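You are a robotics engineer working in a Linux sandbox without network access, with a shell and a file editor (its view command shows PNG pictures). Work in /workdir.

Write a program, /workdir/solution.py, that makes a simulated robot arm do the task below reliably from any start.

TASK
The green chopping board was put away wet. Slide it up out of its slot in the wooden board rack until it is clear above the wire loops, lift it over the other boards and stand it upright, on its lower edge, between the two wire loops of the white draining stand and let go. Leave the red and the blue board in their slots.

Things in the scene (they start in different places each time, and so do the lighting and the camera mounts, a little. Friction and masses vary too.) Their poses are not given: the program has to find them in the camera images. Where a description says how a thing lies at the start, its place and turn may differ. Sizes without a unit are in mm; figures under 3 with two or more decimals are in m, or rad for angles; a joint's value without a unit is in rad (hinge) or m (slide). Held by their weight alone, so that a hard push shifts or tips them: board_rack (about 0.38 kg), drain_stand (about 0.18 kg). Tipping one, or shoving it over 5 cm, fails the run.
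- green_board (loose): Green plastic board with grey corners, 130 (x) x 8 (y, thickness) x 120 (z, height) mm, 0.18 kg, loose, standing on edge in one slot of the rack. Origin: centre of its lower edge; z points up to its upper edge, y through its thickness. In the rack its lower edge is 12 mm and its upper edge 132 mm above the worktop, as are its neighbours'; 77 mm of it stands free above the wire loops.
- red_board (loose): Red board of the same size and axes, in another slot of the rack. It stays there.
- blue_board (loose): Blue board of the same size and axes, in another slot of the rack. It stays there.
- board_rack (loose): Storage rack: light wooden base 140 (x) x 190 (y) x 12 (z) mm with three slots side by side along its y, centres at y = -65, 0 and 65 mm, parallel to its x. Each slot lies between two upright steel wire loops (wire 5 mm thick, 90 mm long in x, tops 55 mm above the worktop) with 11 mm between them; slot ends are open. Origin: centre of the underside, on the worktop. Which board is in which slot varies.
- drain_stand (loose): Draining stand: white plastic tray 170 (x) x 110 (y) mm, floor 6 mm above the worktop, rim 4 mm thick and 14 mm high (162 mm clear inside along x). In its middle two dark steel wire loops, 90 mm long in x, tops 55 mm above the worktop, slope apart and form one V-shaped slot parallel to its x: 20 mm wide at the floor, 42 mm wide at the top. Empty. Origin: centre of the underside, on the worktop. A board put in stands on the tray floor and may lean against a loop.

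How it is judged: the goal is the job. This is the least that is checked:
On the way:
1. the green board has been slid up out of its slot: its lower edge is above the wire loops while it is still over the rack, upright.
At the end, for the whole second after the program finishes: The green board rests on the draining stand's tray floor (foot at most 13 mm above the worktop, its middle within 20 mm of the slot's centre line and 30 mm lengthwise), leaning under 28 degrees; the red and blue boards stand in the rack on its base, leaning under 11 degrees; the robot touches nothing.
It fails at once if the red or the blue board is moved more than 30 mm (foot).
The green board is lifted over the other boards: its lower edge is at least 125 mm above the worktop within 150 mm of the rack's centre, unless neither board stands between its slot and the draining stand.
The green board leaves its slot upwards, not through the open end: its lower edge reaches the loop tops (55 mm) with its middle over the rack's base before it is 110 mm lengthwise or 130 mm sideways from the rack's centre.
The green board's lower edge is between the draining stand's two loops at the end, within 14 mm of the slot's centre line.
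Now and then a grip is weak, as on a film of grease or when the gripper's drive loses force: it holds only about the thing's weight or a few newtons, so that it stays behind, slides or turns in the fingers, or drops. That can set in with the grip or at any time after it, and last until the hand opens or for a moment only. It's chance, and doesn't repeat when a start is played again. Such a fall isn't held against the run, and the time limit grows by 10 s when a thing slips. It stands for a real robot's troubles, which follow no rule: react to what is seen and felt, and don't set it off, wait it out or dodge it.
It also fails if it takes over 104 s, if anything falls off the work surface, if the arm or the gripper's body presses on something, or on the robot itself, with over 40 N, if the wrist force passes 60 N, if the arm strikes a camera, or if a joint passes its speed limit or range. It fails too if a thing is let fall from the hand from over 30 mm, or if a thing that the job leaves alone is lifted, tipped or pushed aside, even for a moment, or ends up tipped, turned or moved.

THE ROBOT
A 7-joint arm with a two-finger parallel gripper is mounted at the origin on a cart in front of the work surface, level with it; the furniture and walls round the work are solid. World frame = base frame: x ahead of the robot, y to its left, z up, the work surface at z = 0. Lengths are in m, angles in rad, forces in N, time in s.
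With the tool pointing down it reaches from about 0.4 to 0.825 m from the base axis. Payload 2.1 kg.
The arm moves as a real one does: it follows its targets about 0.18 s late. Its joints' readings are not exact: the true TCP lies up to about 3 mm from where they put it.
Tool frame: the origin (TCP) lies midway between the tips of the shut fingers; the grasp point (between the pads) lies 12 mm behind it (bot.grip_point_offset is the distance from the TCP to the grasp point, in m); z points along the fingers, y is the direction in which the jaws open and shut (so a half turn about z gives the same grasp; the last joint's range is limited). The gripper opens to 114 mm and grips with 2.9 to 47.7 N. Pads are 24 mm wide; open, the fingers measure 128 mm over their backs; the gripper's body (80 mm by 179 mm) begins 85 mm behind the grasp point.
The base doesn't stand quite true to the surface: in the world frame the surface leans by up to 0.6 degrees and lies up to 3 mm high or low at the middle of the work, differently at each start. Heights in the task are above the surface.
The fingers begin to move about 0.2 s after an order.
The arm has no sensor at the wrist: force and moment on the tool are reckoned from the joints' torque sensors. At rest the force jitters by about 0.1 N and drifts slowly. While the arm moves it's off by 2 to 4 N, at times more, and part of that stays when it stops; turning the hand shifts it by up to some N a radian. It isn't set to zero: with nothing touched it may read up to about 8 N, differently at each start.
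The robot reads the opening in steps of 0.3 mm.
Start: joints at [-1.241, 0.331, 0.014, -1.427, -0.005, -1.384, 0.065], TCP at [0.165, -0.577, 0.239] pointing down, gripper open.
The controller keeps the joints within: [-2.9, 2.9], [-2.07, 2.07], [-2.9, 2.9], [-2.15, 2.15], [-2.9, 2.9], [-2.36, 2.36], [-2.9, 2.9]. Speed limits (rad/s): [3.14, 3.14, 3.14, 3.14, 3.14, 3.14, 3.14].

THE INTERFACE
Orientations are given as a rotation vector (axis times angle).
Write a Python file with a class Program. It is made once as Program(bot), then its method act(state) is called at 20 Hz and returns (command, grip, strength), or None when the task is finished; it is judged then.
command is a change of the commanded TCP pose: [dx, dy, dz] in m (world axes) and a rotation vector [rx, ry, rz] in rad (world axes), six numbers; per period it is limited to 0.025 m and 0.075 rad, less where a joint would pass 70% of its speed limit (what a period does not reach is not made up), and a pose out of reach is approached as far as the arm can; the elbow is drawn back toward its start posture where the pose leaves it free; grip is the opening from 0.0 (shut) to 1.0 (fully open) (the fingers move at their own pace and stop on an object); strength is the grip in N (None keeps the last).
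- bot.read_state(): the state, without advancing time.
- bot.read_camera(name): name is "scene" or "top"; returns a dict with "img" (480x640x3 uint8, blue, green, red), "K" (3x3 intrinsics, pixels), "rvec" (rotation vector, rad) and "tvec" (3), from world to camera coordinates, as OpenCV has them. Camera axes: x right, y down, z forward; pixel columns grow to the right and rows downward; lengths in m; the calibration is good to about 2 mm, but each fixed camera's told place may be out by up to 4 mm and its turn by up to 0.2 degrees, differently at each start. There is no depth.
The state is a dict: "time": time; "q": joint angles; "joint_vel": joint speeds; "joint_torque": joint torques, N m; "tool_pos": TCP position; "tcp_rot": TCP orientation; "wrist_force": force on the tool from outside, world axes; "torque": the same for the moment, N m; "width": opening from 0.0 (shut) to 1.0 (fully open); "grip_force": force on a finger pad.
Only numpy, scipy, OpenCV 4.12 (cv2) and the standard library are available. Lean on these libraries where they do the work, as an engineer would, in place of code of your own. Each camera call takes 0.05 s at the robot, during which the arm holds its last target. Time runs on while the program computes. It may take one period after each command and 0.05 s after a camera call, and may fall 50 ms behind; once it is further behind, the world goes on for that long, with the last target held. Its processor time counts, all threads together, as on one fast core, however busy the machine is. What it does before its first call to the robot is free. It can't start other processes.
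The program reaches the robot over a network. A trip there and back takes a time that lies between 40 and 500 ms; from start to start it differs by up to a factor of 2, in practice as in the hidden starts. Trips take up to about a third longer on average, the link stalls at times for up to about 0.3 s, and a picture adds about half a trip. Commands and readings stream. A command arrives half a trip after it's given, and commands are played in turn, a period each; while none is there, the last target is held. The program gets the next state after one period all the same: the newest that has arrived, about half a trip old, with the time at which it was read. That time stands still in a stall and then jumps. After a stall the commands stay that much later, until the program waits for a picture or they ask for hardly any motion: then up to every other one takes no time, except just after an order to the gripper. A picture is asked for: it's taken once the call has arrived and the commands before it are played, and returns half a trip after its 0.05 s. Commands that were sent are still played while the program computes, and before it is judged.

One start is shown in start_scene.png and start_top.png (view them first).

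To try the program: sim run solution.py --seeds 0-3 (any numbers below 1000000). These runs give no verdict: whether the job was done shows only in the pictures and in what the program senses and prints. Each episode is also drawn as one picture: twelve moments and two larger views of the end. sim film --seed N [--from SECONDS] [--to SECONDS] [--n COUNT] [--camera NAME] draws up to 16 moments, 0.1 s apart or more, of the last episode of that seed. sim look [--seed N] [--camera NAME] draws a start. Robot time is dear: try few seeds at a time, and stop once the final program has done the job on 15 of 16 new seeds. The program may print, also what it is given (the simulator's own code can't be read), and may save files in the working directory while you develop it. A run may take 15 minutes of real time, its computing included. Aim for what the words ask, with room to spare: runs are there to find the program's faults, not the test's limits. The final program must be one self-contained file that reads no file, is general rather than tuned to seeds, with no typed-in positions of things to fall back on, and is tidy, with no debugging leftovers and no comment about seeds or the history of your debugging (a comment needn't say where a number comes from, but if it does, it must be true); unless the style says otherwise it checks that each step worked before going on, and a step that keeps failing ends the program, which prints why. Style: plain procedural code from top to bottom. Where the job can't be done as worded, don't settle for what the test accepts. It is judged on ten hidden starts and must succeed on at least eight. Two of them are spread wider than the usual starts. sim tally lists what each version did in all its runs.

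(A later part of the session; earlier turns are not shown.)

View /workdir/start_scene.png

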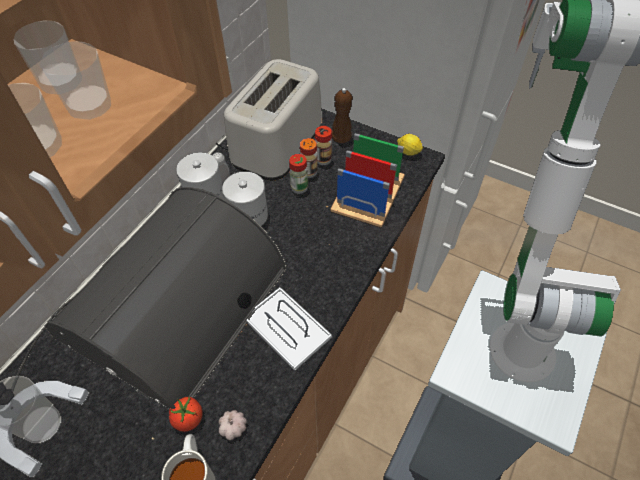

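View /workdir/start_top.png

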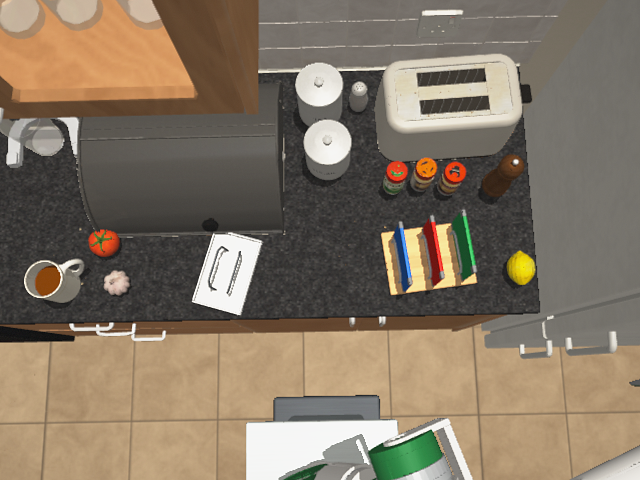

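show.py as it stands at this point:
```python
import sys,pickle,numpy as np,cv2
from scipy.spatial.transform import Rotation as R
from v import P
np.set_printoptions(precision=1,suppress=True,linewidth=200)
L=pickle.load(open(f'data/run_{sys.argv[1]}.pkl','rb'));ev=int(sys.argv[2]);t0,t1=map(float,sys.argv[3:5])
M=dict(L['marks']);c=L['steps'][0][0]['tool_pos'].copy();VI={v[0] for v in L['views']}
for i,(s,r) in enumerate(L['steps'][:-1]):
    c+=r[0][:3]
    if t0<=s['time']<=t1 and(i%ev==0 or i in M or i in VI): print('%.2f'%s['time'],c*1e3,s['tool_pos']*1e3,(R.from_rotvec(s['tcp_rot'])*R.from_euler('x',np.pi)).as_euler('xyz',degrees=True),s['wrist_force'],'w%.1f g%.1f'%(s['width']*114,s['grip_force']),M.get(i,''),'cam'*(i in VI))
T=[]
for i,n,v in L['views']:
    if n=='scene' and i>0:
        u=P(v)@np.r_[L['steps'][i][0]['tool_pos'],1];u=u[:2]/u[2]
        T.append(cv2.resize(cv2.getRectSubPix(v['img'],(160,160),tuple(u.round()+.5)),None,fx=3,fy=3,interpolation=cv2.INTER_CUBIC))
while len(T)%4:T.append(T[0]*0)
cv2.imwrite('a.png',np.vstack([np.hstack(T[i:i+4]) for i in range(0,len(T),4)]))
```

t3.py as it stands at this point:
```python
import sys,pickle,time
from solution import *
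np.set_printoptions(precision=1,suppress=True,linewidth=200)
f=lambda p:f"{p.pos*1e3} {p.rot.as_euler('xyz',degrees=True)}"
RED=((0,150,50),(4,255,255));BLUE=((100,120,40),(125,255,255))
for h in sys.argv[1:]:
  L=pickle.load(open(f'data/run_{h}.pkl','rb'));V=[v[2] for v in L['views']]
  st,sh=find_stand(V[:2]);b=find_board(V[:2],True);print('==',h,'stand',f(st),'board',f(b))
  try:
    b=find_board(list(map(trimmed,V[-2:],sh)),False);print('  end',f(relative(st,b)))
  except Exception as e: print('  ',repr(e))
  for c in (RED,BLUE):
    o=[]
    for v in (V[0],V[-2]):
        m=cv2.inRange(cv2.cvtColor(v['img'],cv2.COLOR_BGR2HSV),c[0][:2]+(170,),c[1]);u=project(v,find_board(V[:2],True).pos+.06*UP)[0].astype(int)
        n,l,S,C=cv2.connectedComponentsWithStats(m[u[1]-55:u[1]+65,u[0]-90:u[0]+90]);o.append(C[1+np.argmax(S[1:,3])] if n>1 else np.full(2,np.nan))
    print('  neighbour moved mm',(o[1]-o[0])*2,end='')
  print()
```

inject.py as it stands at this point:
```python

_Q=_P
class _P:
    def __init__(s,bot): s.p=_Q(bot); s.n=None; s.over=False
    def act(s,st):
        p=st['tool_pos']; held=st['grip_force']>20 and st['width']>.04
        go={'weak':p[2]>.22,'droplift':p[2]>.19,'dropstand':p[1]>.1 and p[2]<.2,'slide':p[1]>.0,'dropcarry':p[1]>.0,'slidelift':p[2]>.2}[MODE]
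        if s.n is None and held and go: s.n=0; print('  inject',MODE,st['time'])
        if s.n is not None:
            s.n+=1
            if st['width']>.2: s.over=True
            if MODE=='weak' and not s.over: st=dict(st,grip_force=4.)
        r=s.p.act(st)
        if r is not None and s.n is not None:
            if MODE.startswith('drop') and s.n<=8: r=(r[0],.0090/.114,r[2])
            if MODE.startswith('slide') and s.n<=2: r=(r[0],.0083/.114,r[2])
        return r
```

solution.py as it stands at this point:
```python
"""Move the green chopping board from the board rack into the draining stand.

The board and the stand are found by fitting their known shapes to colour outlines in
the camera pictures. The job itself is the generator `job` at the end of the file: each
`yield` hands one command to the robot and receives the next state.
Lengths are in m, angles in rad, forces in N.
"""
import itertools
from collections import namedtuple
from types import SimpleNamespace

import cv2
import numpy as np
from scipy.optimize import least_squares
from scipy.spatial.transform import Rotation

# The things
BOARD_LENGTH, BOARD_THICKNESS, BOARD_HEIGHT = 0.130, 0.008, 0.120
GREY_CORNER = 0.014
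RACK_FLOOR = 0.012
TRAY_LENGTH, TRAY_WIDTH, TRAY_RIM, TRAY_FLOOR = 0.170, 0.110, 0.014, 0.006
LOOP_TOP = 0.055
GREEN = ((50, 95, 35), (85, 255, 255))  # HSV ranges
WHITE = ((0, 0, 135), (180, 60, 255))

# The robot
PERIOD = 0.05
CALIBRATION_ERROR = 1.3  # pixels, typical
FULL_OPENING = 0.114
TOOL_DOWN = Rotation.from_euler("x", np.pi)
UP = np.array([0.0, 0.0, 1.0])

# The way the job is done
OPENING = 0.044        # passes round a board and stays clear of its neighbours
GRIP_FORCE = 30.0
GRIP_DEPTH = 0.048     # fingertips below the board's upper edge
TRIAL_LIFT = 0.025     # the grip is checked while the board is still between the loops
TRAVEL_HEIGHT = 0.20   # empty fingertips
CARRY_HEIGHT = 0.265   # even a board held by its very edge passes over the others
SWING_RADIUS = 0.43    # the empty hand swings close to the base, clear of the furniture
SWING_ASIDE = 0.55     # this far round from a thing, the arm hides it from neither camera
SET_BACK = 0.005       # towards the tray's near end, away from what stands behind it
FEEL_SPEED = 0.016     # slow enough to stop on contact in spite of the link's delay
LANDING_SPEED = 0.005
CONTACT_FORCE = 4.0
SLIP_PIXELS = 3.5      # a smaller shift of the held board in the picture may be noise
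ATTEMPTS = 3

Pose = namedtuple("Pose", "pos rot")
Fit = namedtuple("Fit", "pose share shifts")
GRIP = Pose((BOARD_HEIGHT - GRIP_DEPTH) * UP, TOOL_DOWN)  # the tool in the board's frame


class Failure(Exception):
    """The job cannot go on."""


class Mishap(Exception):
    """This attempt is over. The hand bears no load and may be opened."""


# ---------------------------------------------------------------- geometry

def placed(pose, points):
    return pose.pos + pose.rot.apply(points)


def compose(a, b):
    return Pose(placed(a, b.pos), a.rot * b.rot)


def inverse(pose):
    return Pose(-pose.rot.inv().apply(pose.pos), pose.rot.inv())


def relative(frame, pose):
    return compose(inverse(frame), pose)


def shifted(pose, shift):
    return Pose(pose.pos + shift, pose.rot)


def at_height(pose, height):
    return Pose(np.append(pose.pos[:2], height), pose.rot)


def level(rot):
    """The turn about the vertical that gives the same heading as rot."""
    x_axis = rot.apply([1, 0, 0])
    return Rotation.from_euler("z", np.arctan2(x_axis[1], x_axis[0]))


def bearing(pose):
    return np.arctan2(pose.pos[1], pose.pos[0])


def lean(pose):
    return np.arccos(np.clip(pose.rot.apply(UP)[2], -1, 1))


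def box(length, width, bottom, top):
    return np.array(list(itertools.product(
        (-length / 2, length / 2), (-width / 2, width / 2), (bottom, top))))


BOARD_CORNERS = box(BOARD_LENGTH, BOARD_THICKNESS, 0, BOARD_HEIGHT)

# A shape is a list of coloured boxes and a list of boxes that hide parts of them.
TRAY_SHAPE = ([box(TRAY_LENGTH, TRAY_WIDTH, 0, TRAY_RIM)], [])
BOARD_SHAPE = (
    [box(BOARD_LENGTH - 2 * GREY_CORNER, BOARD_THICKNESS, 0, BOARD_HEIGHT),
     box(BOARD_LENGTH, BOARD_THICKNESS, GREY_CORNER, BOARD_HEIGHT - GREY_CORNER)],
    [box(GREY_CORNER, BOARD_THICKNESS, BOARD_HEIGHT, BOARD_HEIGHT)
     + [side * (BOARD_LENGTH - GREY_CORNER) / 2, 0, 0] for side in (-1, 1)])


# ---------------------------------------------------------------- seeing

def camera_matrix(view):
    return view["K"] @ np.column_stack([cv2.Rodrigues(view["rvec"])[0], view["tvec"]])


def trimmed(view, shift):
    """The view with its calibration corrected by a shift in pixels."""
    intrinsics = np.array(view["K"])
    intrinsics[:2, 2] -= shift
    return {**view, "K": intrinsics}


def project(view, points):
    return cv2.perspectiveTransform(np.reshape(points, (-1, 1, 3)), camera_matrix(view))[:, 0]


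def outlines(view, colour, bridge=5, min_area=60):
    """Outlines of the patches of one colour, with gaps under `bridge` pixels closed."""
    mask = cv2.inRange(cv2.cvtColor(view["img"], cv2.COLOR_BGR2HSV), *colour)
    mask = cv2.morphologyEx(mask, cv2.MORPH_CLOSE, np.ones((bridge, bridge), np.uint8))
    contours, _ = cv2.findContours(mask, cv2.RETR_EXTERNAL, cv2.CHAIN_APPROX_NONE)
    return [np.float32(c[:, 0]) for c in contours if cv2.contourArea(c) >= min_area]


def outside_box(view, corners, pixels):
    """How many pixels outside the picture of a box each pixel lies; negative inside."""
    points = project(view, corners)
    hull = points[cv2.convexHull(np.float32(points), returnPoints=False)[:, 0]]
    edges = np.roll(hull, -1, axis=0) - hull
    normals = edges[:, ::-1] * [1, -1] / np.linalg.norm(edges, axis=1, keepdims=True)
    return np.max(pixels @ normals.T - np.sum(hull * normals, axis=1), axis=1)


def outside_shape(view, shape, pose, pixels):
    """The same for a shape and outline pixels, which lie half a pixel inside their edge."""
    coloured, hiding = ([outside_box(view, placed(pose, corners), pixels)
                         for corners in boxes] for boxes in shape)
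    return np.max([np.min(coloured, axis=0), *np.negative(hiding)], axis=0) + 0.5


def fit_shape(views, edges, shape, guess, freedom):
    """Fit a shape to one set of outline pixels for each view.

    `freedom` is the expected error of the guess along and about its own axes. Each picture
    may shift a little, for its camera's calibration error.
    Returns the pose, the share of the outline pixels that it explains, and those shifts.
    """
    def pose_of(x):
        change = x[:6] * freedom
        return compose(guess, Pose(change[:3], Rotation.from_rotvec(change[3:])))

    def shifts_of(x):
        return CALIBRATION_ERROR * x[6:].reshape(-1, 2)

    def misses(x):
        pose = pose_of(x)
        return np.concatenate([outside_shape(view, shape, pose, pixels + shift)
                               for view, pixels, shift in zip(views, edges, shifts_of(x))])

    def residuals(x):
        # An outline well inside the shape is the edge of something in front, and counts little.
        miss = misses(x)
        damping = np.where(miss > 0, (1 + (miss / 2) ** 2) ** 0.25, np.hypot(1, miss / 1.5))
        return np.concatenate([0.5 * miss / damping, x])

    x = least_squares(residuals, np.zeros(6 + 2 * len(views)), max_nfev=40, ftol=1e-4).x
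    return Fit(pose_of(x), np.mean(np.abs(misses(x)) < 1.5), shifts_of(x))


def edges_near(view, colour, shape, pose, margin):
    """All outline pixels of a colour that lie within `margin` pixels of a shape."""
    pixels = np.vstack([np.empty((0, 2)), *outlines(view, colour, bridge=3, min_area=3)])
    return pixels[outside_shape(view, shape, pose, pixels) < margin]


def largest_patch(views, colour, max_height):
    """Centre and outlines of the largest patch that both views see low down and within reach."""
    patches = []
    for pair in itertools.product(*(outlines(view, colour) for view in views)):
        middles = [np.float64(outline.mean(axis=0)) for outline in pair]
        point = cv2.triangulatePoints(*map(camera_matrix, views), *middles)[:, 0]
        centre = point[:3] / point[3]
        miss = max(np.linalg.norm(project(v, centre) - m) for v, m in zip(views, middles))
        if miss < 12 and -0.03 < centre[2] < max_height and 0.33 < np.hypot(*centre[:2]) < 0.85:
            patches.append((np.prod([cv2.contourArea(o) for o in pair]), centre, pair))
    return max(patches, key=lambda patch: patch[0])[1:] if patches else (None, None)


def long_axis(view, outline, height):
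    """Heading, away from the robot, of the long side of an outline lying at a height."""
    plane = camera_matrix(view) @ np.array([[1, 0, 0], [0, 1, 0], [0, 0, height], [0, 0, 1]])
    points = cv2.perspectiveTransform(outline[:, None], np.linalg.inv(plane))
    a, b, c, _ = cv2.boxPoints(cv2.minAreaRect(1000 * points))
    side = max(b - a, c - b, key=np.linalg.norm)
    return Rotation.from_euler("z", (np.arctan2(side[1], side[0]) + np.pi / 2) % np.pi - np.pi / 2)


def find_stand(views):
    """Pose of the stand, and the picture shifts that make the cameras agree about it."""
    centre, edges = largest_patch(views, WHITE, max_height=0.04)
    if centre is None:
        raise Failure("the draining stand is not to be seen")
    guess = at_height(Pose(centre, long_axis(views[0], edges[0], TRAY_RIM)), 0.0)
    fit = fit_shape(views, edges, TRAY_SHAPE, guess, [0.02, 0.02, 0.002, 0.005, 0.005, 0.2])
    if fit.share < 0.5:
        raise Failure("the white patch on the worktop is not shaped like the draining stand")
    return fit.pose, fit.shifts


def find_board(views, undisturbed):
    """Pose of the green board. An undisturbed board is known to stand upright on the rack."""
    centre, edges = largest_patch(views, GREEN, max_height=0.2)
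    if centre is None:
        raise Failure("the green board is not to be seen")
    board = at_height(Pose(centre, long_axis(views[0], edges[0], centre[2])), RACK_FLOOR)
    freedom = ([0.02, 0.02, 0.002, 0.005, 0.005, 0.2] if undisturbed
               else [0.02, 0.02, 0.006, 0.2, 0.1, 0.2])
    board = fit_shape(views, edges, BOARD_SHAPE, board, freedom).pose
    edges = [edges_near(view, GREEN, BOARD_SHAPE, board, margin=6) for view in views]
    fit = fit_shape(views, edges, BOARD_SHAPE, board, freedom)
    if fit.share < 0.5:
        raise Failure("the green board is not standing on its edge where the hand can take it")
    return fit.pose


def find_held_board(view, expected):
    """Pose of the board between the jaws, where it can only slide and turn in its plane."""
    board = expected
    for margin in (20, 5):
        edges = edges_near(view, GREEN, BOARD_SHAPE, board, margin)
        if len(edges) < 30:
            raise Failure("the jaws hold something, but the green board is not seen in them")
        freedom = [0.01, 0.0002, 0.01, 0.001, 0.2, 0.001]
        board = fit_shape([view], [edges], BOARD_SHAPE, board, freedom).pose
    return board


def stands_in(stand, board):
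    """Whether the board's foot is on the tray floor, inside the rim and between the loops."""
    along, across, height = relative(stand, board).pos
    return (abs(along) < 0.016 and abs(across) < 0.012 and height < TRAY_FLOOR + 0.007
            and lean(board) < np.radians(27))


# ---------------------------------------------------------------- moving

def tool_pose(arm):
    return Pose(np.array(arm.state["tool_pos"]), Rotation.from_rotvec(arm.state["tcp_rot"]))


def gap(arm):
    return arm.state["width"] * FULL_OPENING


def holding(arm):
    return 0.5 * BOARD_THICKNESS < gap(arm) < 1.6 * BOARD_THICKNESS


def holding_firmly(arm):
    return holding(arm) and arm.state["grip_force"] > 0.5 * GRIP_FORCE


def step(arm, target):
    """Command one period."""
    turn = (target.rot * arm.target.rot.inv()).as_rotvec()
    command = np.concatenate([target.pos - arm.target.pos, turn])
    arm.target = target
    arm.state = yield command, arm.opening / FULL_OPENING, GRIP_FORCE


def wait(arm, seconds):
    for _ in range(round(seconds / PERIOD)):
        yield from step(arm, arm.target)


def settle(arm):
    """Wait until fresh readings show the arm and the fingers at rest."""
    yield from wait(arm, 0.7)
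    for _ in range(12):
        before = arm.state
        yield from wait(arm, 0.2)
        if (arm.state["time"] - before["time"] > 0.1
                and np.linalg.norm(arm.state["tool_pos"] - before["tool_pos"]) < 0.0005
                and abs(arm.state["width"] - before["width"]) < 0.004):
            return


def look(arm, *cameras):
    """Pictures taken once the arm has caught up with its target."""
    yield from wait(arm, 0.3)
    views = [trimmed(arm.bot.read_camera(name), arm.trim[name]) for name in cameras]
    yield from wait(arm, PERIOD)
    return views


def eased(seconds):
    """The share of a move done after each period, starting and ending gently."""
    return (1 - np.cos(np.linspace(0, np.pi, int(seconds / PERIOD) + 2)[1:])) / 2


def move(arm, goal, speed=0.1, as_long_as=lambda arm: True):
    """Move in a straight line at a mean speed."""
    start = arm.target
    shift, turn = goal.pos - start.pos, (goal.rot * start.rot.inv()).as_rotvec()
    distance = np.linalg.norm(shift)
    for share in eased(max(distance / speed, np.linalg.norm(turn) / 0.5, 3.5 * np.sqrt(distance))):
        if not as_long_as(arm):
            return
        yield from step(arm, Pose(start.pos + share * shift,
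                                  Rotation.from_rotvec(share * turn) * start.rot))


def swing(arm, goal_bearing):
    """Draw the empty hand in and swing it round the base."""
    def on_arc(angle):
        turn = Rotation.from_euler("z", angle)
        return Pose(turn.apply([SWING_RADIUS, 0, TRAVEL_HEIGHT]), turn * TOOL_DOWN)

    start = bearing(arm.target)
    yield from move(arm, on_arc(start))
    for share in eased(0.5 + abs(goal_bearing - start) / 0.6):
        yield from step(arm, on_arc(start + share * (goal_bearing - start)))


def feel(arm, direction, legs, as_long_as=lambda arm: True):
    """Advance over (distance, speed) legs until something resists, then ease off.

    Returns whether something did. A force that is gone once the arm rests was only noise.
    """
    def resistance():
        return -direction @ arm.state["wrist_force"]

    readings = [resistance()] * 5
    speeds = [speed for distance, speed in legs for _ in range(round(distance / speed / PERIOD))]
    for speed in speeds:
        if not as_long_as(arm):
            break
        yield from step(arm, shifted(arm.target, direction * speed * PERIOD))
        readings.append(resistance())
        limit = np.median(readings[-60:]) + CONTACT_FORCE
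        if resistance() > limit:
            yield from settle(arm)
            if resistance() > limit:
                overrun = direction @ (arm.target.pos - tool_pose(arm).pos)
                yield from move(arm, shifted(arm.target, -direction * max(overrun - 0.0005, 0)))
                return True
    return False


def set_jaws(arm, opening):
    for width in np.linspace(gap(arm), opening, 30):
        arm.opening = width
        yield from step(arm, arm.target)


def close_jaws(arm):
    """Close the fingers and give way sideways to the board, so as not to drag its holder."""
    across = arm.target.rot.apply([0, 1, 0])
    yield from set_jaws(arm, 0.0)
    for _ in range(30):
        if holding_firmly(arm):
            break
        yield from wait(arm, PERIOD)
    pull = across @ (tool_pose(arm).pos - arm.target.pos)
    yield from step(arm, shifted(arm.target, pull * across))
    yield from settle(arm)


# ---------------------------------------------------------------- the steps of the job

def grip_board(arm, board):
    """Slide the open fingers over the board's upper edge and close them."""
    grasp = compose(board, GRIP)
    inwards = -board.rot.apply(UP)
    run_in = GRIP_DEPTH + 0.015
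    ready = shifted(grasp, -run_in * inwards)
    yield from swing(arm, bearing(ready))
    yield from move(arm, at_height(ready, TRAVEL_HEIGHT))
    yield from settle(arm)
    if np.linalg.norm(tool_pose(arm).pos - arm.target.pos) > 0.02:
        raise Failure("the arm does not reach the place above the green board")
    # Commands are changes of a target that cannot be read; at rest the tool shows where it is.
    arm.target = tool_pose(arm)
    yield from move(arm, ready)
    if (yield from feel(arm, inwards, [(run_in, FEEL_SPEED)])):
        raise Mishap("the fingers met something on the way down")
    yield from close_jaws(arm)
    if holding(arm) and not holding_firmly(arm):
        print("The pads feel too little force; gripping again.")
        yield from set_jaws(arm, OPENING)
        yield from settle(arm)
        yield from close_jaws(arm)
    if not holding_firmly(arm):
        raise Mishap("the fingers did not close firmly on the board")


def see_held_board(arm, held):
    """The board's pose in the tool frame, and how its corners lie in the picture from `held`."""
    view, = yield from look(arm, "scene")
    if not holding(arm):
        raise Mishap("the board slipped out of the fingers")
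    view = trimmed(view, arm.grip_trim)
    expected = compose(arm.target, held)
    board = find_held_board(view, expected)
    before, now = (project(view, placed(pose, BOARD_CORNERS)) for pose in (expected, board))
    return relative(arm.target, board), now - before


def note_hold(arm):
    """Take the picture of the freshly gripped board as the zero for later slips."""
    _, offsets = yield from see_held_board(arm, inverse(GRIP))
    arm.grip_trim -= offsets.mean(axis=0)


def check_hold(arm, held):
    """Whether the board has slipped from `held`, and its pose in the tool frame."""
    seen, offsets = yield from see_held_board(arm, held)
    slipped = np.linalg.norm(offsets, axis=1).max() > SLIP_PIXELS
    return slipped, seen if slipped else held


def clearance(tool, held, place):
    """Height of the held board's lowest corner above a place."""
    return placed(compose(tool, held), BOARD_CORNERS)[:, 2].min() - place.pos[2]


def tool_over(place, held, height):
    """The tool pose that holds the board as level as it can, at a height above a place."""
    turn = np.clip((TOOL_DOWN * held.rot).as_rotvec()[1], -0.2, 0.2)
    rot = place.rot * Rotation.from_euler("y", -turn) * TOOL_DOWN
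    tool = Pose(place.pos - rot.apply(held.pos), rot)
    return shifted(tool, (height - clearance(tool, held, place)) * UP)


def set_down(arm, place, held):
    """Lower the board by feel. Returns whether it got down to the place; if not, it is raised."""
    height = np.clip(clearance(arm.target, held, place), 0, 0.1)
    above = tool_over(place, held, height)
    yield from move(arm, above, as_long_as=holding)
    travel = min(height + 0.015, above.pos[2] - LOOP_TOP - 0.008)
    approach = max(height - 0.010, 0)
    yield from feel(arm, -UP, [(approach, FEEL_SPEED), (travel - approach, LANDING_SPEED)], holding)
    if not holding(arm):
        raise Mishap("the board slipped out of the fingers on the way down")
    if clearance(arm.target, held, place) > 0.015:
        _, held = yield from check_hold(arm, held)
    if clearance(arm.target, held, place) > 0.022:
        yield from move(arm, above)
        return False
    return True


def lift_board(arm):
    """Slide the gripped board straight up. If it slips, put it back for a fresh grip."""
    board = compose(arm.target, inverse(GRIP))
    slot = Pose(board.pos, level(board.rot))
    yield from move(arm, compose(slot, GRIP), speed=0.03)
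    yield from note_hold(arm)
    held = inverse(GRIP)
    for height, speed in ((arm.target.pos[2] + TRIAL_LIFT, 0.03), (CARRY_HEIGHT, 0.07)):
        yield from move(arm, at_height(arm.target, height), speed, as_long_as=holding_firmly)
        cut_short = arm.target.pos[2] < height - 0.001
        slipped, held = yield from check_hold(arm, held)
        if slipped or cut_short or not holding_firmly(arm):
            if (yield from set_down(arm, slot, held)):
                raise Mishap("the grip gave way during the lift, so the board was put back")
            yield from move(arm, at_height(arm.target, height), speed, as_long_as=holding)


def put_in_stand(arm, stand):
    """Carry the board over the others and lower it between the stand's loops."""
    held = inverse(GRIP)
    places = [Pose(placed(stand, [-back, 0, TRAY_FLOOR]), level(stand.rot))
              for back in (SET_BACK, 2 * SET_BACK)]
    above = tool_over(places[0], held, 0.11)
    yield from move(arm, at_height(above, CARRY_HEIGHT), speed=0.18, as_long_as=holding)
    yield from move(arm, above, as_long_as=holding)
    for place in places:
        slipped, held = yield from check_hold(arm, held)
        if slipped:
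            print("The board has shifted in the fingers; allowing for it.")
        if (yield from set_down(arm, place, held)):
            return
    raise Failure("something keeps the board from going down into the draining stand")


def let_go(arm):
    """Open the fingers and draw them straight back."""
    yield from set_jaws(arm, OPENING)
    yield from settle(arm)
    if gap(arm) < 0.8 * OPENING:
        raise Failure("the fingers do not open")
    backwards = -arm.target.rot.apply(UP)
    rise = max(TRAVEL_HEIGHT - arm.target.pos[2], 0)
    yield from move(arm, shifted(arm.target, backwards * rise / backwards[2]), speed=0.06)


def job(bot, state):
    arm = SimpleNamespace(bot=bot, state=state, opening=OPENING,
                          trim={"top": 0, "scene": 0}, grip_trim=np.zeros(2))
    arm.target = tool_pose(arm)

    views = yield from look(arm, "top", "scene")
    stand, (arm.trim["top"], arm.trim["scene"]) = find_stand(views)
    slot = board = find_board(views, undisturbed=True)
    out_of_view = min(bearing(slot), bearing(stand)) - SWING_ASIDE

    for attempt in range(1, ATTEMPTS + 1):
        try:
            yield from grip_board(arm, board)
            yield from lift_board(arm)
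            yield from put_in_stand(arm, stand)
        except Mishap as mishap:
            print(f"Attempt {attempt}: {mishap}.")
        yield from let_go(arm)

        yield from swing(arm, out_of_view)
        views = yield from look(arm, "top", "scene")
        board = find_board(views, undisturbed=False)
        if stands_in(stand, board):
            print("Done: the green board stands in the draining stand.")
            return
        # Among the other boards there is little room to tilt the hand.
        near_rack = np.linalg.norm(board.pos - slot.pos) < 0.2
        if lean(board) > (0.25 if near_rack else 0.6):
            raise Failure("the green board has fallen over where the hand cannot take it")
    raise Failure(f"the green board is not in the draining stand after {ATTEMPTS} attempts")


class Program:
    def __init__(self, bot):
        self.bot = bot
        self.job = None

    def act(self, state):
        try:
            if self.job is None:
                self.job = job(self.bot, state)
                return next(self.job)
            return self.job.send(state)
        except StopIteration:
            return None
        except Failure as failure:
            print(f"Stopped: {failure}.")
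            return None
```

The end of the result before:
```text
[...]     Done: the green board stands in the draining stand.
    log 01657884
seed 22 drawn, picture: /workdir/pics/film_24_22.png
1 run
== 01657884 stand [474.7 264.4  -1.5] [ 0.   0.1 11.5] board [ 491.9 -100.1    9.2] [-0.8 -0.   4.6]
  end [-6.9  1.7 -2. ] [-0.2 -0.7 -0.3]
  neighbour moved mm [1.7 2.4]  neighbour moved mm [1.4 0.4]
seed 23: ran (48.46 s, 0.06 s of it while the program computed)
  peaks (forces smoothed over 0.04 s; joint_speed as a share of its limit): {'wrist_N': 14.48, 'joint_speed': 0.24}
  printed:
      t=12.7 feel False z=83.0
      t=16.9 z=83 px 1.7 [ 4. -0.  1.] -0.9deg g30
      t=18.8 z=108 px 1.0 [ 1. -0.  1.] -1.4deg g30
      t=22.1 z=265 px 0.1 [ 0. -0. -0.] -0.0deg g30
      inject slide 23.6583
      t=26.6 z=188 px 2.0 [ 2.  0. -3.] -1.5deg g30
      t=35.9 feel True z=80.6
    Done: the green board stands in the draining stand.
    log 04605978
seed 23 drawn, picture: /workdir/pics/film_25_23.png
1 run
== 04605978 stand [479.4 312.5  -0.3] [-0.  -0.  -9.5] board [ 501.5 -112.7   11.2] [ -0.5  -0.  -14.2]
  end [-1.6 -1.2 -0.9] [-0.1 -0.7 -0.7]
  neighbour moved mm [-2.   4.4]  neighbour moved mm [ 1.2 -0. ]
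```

```bash
cd /workdir; python3 show.py 01657884 5 50 56; cat > t4.py <<'E'
import pickle
from solution import *
np.set_printoptions(precision=1,suppress=True)
f=lambda p:f"{p.pos*1e3} {p.rot.as_euler('xyz',degrees=True)}"
def crop(v,p,b=None):
    c=project(v,p)[0].astype(int)-60
    im=cv2.resize(v['img'][c[1]:c[1]+120,c[0]:c[0]+120],None,fx=4,fy=4,interpolation=cv2.INTER_CUBIC)
    if b: cv2.polylines(im,[cv2.convexHull(((project(v,placed(b,BOARD_CORNERS))-c)*4+1.5).astype(np.int32))],True,(255,0,255))
    return im
V=[v[2] for v in pickle.load(open('data/run_01657884.pkl','rb'))['views']]
st,sh=find_stand(V[:2]);W=list(map(trimmed,V[6:8],sh));b=find_board(W,False);print(f(relative(st,b)))
r1=[crop(v,st.pos+.05*UP,b) for v in W]+[crop(v,st.pos+.05*UP) for v in V[-2:]]
V=[v[2] for v in pickle.load(open('data/run_04605978.pkl','rb'))['views']];b=find_board(V[:2],True)
r2=[crop(v,b.pos+[0,-.04,.05]) for v in (V[0],V[-2],V[1],V[-1])]
cv2.imwrite('b.png',np.vstack([np.hstack(r1),np.hstack(r2),cv2.imread('a.png')[480:960]]))
E
python3 t4.py
```

View /workdir/b.png

```text
50.05 [458.7 295.5  84.3] [457.8 297.1  94.6] [-22.7   2.2  11.3] [ 2.5 -2.8 -6.2] w44.1 g0.0  
50.32 [458.7 295.5  84.3] [458.  295.5  90.7] [-22.7   2.2  11.3] [ 0.5 -3.7 -6.5] w44.1 g0.0  
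50.52 [458.7 295.5  84.3] [458.1 294.3  87.8] [-22.7   2.2  11.3] [-0.2 -5.1 -5.2] w44.1 g0.0  
50.81 [458.7 295.5  84.3] [458.2 293.7  86.4] [-22.7   2.2  11.3] [ 0.5 -4.6 -5.2] w41.4 g0.0  
51.05 [458.7 295.5  84.3] [458.1 293.6  86.3] [-22.7   2.2  11.3] [ 0.5 -4.6 -5.6] w34.3 g0.0  
51.17 [458.7 295.5  84.3] [458.  293.5  86.2] [-22.7   2.2  11.3] [ 0.5 -4.6 -5.9] w30.5 g0.0  
51.47 [458.7 295.5  84.3] [457.7 293.7  86. ] [-22.7   2.2  11.3] [-0.2 -4.5 -6.9] w21.5 g0.2  
51.81 [458.7 295.5  84.3] [457.7 293.2  86. ] [-22.8   2.2  11.3] [-0.3 -5.  -5.3] w11.2 g0.2  
52.02 [458.7 295.1  84.4] [458.6 292.5  86.8] [-22.9   2.1  11.2] [ 0.6 -5.  -3.1] w7.9 g29.8  
52.24 [458.7 295.1  84.4] [458.6 292.5  86.8] [-22.8   2.1  11.2] [ 0.4 -5.  -3. ] w7.9 g29.8  
52.56 [458.7 295.1  84.4] [458.6 292.6  86.7] [-22.8   2.2  11.2] [ 0.8 -4.9 -0.8] w7.9 g29.8  
52.82 [458.7 295.1  84.4] [458.6 292.5  86.8] [-22.8   2.2  11.2] [ 0.6 -4.8 -0.8] w7.9 g29.8  
53.05 [459.2 291.   85.3] [458.5 292.6  86.7] [-22.8   2.2  11.3] [-0.3 -4.9 -0.7] w7.9 g29.8  
53.18 [460.2 281.2  87.3] [458.5 292.6  86.7] [-22.8   2.2  11.3] [-0.2 -4.8 -1. ] w7.9 g29.8  
53.57 [461.3 271.4  89.3] [458.4 292.7  86.6] [-22.8   2.2  11.4] [ 0.1 -5.5 -0.2] w7.9 g29.9  
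53.78 [461.7 267.3  90.1] [458.9 291.1  87.4] [-20.    1.9  11.6] [ 2.1 -7.   1.6] w8.2 g30.0  
54.04 [461.7 267.3  90.1] [461.2 281.8  90. ] [-14.    1.3  11.5] [-1.4 -5.2  1. ] w7.9 g29.9  
54.14 [461.7 267.3  90.1] [461.4 280.2  90.6] [-11.6   1.1  11.9] [ 1.3 -7.   2. ] w7.9 g29.9  cam
55.29 [461.7 267.3  92. ] [464.5 262.4  92.8] [-0.3 -0.1 11.8] [ 1.3 -5.7 -1. ] w7.9 g30.0  
55.54 [461.7 267.3 101.4] [464.5 262.4  92.7] [-0.3 -0.1 11.8] [ 1.3 -5.5 -0.8] w7.9 g30.0  
55.78 [461.7 267.3 111.8] [464.5 262.4  92.7] [-0.3 -0.1 11.8] [ 1.3 -5.4 -0.9] w7.9 g30.0  
[-13.1   4.   21.8] [-22.8   2.1  -0.3]
```

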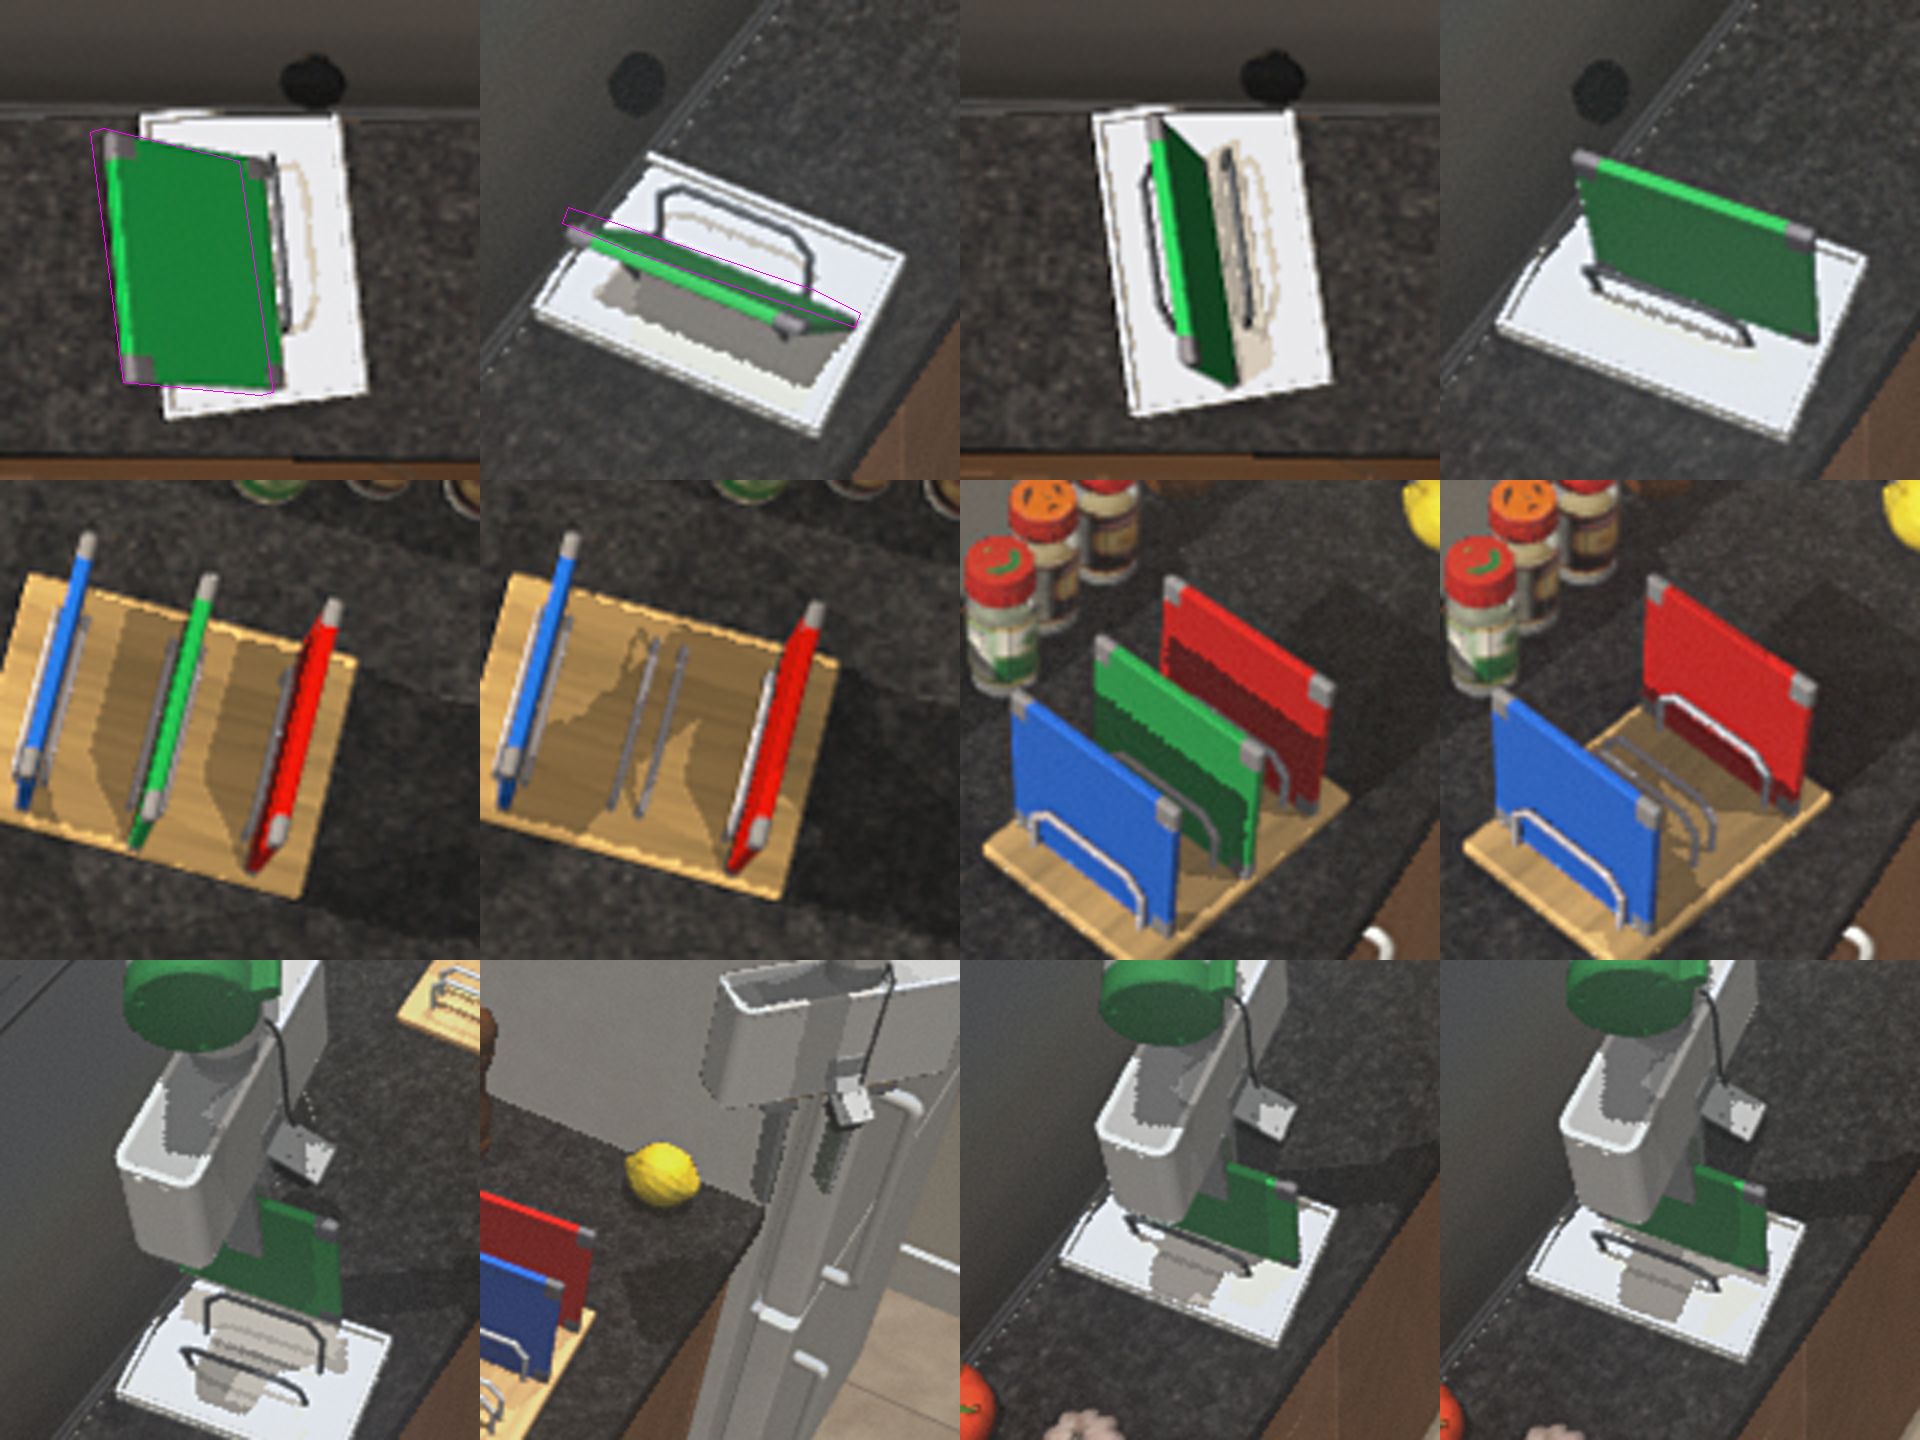

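```bash
cd /workdir; python3 - <<'E'
s=open('solution.py').read()
def rep(a,b):
    global s
    assert s.count(a)==1,(s.count(a),a); s=s.replace(a,b)
rep('"pose share shifts"','"pose cost share shifts"')
rep("Returns the pose, the share of the outline pixels that it explains, and those shifts.","Returns the pose, its cost, the share of the outline pixels that it explains and the shifts.")
rep('''    x = least_squares(residuals, np.zeros(6 + 2 * len(views)), max_nfev=40, ftol=1e-4).x
    return Fit(pose_of(x), np.mean(np.abs(misses(x)) < 1.5), shifts_of(x))''','''    best = least_squares(residuals, np.zeros(6 + 2 * len(views)), max_nfev=40, ftol=1e-4)
    return Fit(pose_of(best.x), best.cost, np.mean(np.abs(misses(best.x)) < 1.5), shifts_of(best.x))''')
a=s.index("    board = at_height(Pose(centre, long_axis(views[0], edges[0], centre[2]))");b=s.index("    edges = [edges_near(view, GREEN, BOARD_SHAPE, board, margin=6)")
s=s[:a]+'''    if undisturbed:
        leans, freedom = [0], [0.02, 0.02, 0.002, 0.005, 0.005, 0.2]
    else:
        leans, freedom = [0, -0.5, 0.5, np.pi / 2], [0.02, 0.02, 0.004, 0.2, 0.1, 0.2]
    heading = long_axis(views[0], edges[0], centre[2])
    fits = []
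    for angle in leans:
        rot = heading * Rotation.from_euler("x", angle)
        guess = at_height(Pose(centre - rot.apply(UP) * BOARD_HEIGHT / 2, rot), RACK_FLOOR)
        fits.append(fit_shape(views, edges, BOARD_SHAPE, guess, freedom))
    board = min(fits, key=lambda fit: fit.cost).pose
'''+s[b:]
open('solution.py','w').write(s)
E
python3 t4.py; time python3 t3.py $(ls data | sed -n 's/run_\(.*\).pkl/\1/p') | grep end
sed -i 's/s.n<=2: r=(r\[0\],.0083/s.n<=2: r=(r[0],.0095/' inject.py
i=24; for m in slide dropcarry; do (cat solution.py logger.py inject.py; echo "MODE='$m'") > inj.py; sim run inj.py --seeds $i | tee out.txt; python3 t3.py $(awk '$1=="log"{print $2}' out.txt); i=$((i+1)); done;  cp pics/film_*_25.png b.png
```

View /workdir/b.png

```text
[-8.9 -2.7  5.5] [-27.7   0.2  -2.9]
  end [-3.5 -1.5  2.3] [ 0.2 -0.9 -0.5]
  end [-1.4  2.6  3.9] [ 1.  -1.1 -0.3]
  end [ 1.3 -2.   3.9] [ 0.7 -1.5 -0.8]
  end [-0.5 -2.8  2.9] [ 0.4 -1.8 -0.9]
  end [-5.5 -1.9  2.9] [-0.2 -0.8 -0.8]
  end [-8.5  1.4  4.6] [ 0.1  1.6 -0.1]
  end [-8.   2.1  2.4] [-0.2 -0.7 -0.1]
  end [-4.4 -2.6  2.9] [-0.1 -1.4 -0.8]
  end [-2.3  2.5  4.5] [ 1.4 -1.3 -0.1]
  end [-8.4 -3.8  3.8] [-0.3 -0.8  0. ]
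  end [-0.6 -1.8  3.1] [ 0.3 -1.5  0. ]
  end [-0.5 -2.7  2.8] [-0.1 -0.8 -0.4]
  end [-3.7 -1.9  3.5] [-0.  -0.6 -0.6]
  end [-1.7 -2.   2.9] [-0.2 -1.5 -0.9]
  end [-8.1  1.2  5.6] [-1.   0.1 -0.5]
  end [-3.  -2.8  3.1] [-0.  -0.6 -0. ]
  end [-2.4 -1.2  3. ] [-0.1 -0.8 -0.8]
seed 24: ran (35.1 s, 0.09 s of it while the program computed)
  peaks (forces smoothed over 0.04 s; joint_speed as a share of its limit): {'wrist_N': 3.29, 'joint_speed': 0.24}
  printed:
      t=12.2 feel False z=83.7
      t=16.2 z=84 px 3.5 [  5.  -0. -11.] -1.3deg g30
      t=18.0 z=109 px 1.0 [ 2. -0. -1.] -1.4deg g30
      t=21.1 z=265 px 1.1 [ 3. -0. -1.] -0.3deg g30
      inject slide 22.8917
    Attempt 1: the board slipped out of the fingers.
    Stopped: the green board is not to be seen.
    log 00275227
seed 24 drawn, picture: /workdir/pics/film_26_24.png
1 run
== 00275227 stand [478.2 240.6  -0.1] [  0.    0.1 -14.2] board [ 448.5 -168.2   11.9] [-0.4 -0.1 -0.9]
   Failure('the green board is not to be seen')
  neighbour moved mm [-1.7 -3.4]  neighbour moved mm [-1.8  2.9]
seed 25: ran (85.32 s, 0.62 s of it while the program computed)
  peaks (forces smoothed over 0.04 s; joint_speed as a share of its limit): {'wrist_N': 24.93, 'joint_speed': 0.29}
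  printed:
      t=12.9 feel False z=83.1
      t=17.9 z=83 px 0.4 [ 1. -0.  0.] -0.4deg g30
      t=20.0 z=108 px 0.7 [-0. -0. -0.] -0.5deg g30
      t=23.5 z=265 px 0.9 [ 1. -0. -1.] -1.2deg g30
      inject dropcarry 25.8583
    Attempt 1: the board slipped out of the fingers.
      t=47.4 feel False z=66.4
      t=53.1 z=76 px 1.0 [-1. -0.  1.] -0.3deg g30
      t=55.2 z=101 px 0.8 [ 1. -0.  1.] -0.4deg g30
      t=59.0 z=265 px 0.7 [ 1. -0.  1.] 0.2deg g30
      t=61.8 z=187 px 1.1 [ 0. -0.  1.] 0.7deg g30
      t=72.7 feel True z=72.8
    Done: the green board stands in the draining stand.
    log 03645844
seed 25 drawn, picture: /workdir/pics/film_27_25.png
1 run
== 03645844 stand [474.2 100.1  -0.8] [ 0.1  0.  10. ] board [ 478.9 -305.9   11.3] [-0.2 -0.  -5.4]
  end [-5.8 -1.9  3.7] [ 0.1  0.  -0.1]
  neighbour moved mm [0.  0.1]  neighbour moved mm [ 0.  -0.4]

real	0m13.461s
user	0m14.068s
sys	0m0.436s
```

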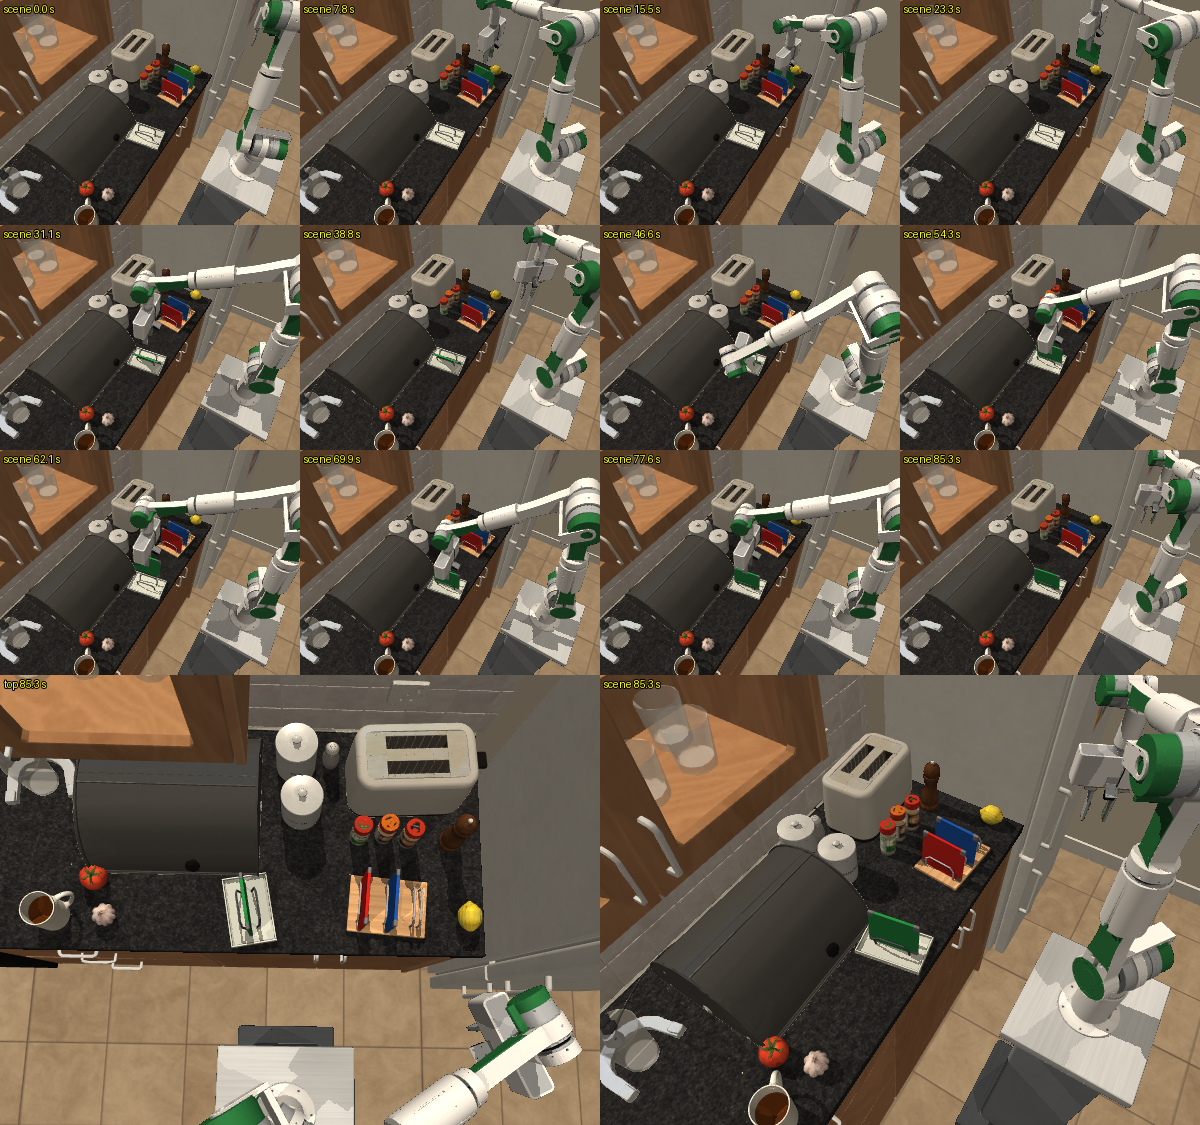

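View /workdir/pics/film_26_24.png

```bash
cd /workdir; python3 - <<'E'
import pickle
from solution import *
V=[v[2] for v in pickle.load(open('data/run_00275227.pkl','rb'))['views']]
for v in V[-2:]:
    print(project(v,np.array([.478,.24,.05])),[(o.mean(0).round(),cv2.contourArea(o)) for o in outlines(v,GREEN,min_area=5)])
E
```

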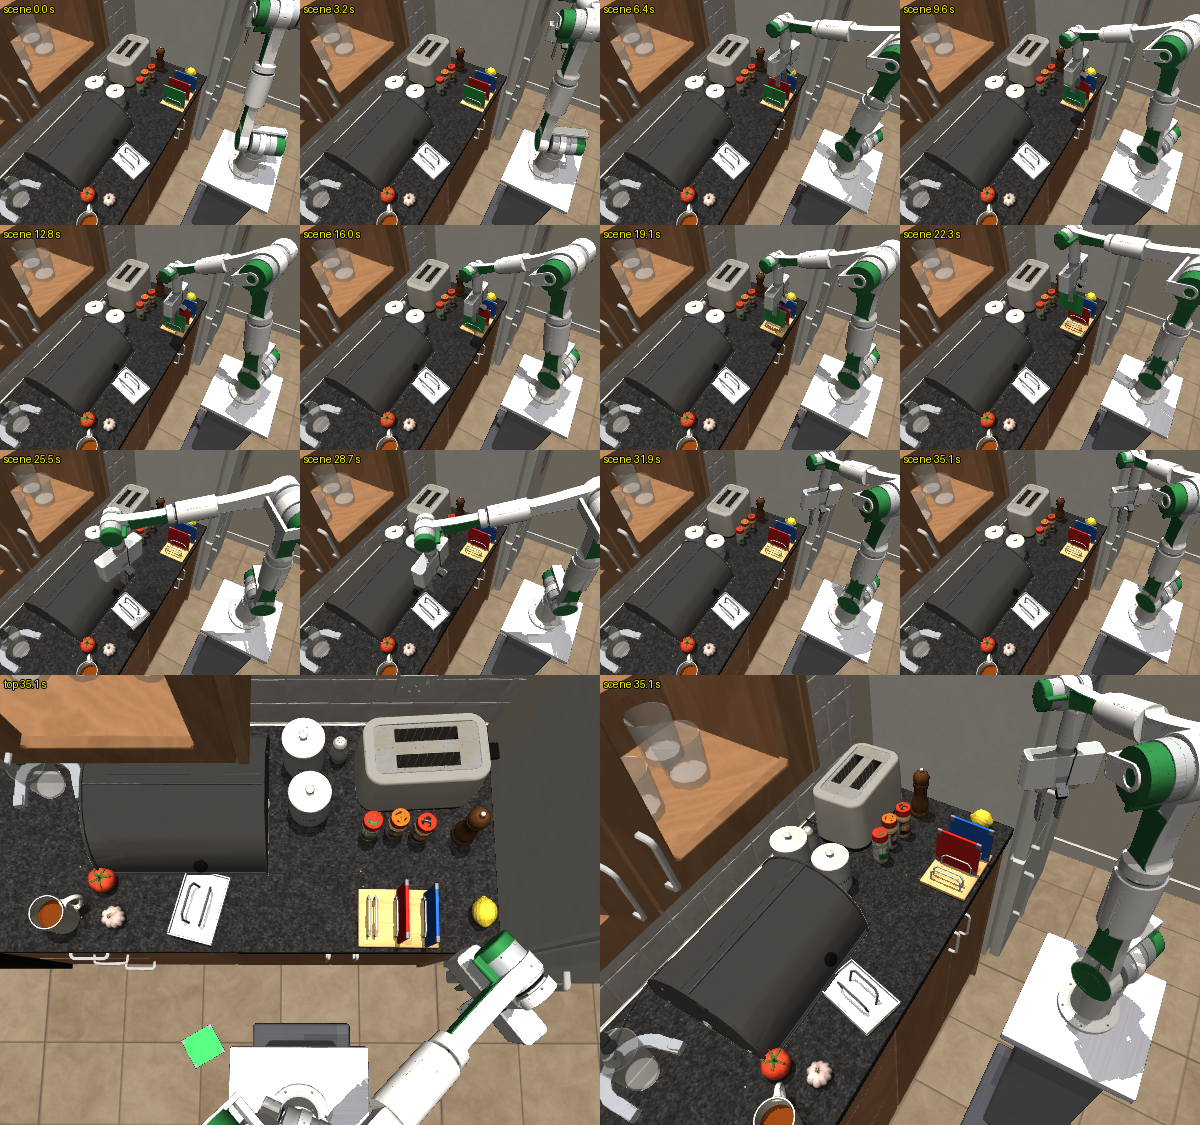

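```text
[[211.75101521 248.1123677 ]] [(array([240., 478.], dtype=float32), 17.0), (array([217., 408.], dtype=float32), 1192.5), (array([526., 334.], dtype=float32), 1288.0), (array([398., 177.], dtype=float32), 10.5), (array([405., 161.], dtype=float32), 12.0)]
[[274.87678449 339.8424549 ]] [(array([183., 420.], dtype=float32), 31.5), (array([532., 334.], dtype=float32), 1049.5), (array([604., 291.], dtype=float32), 233.5), (array([547., 297.], dtype=float32), 900.5), (array([304., 197.], dtype=float32), 28.5), (array([575., 110.], dtype=float32), 104.0), (array([591., 134.], dtype=float32), 4278.5), (array([499.,  24.], dtype=float32), 1122.5)]
```

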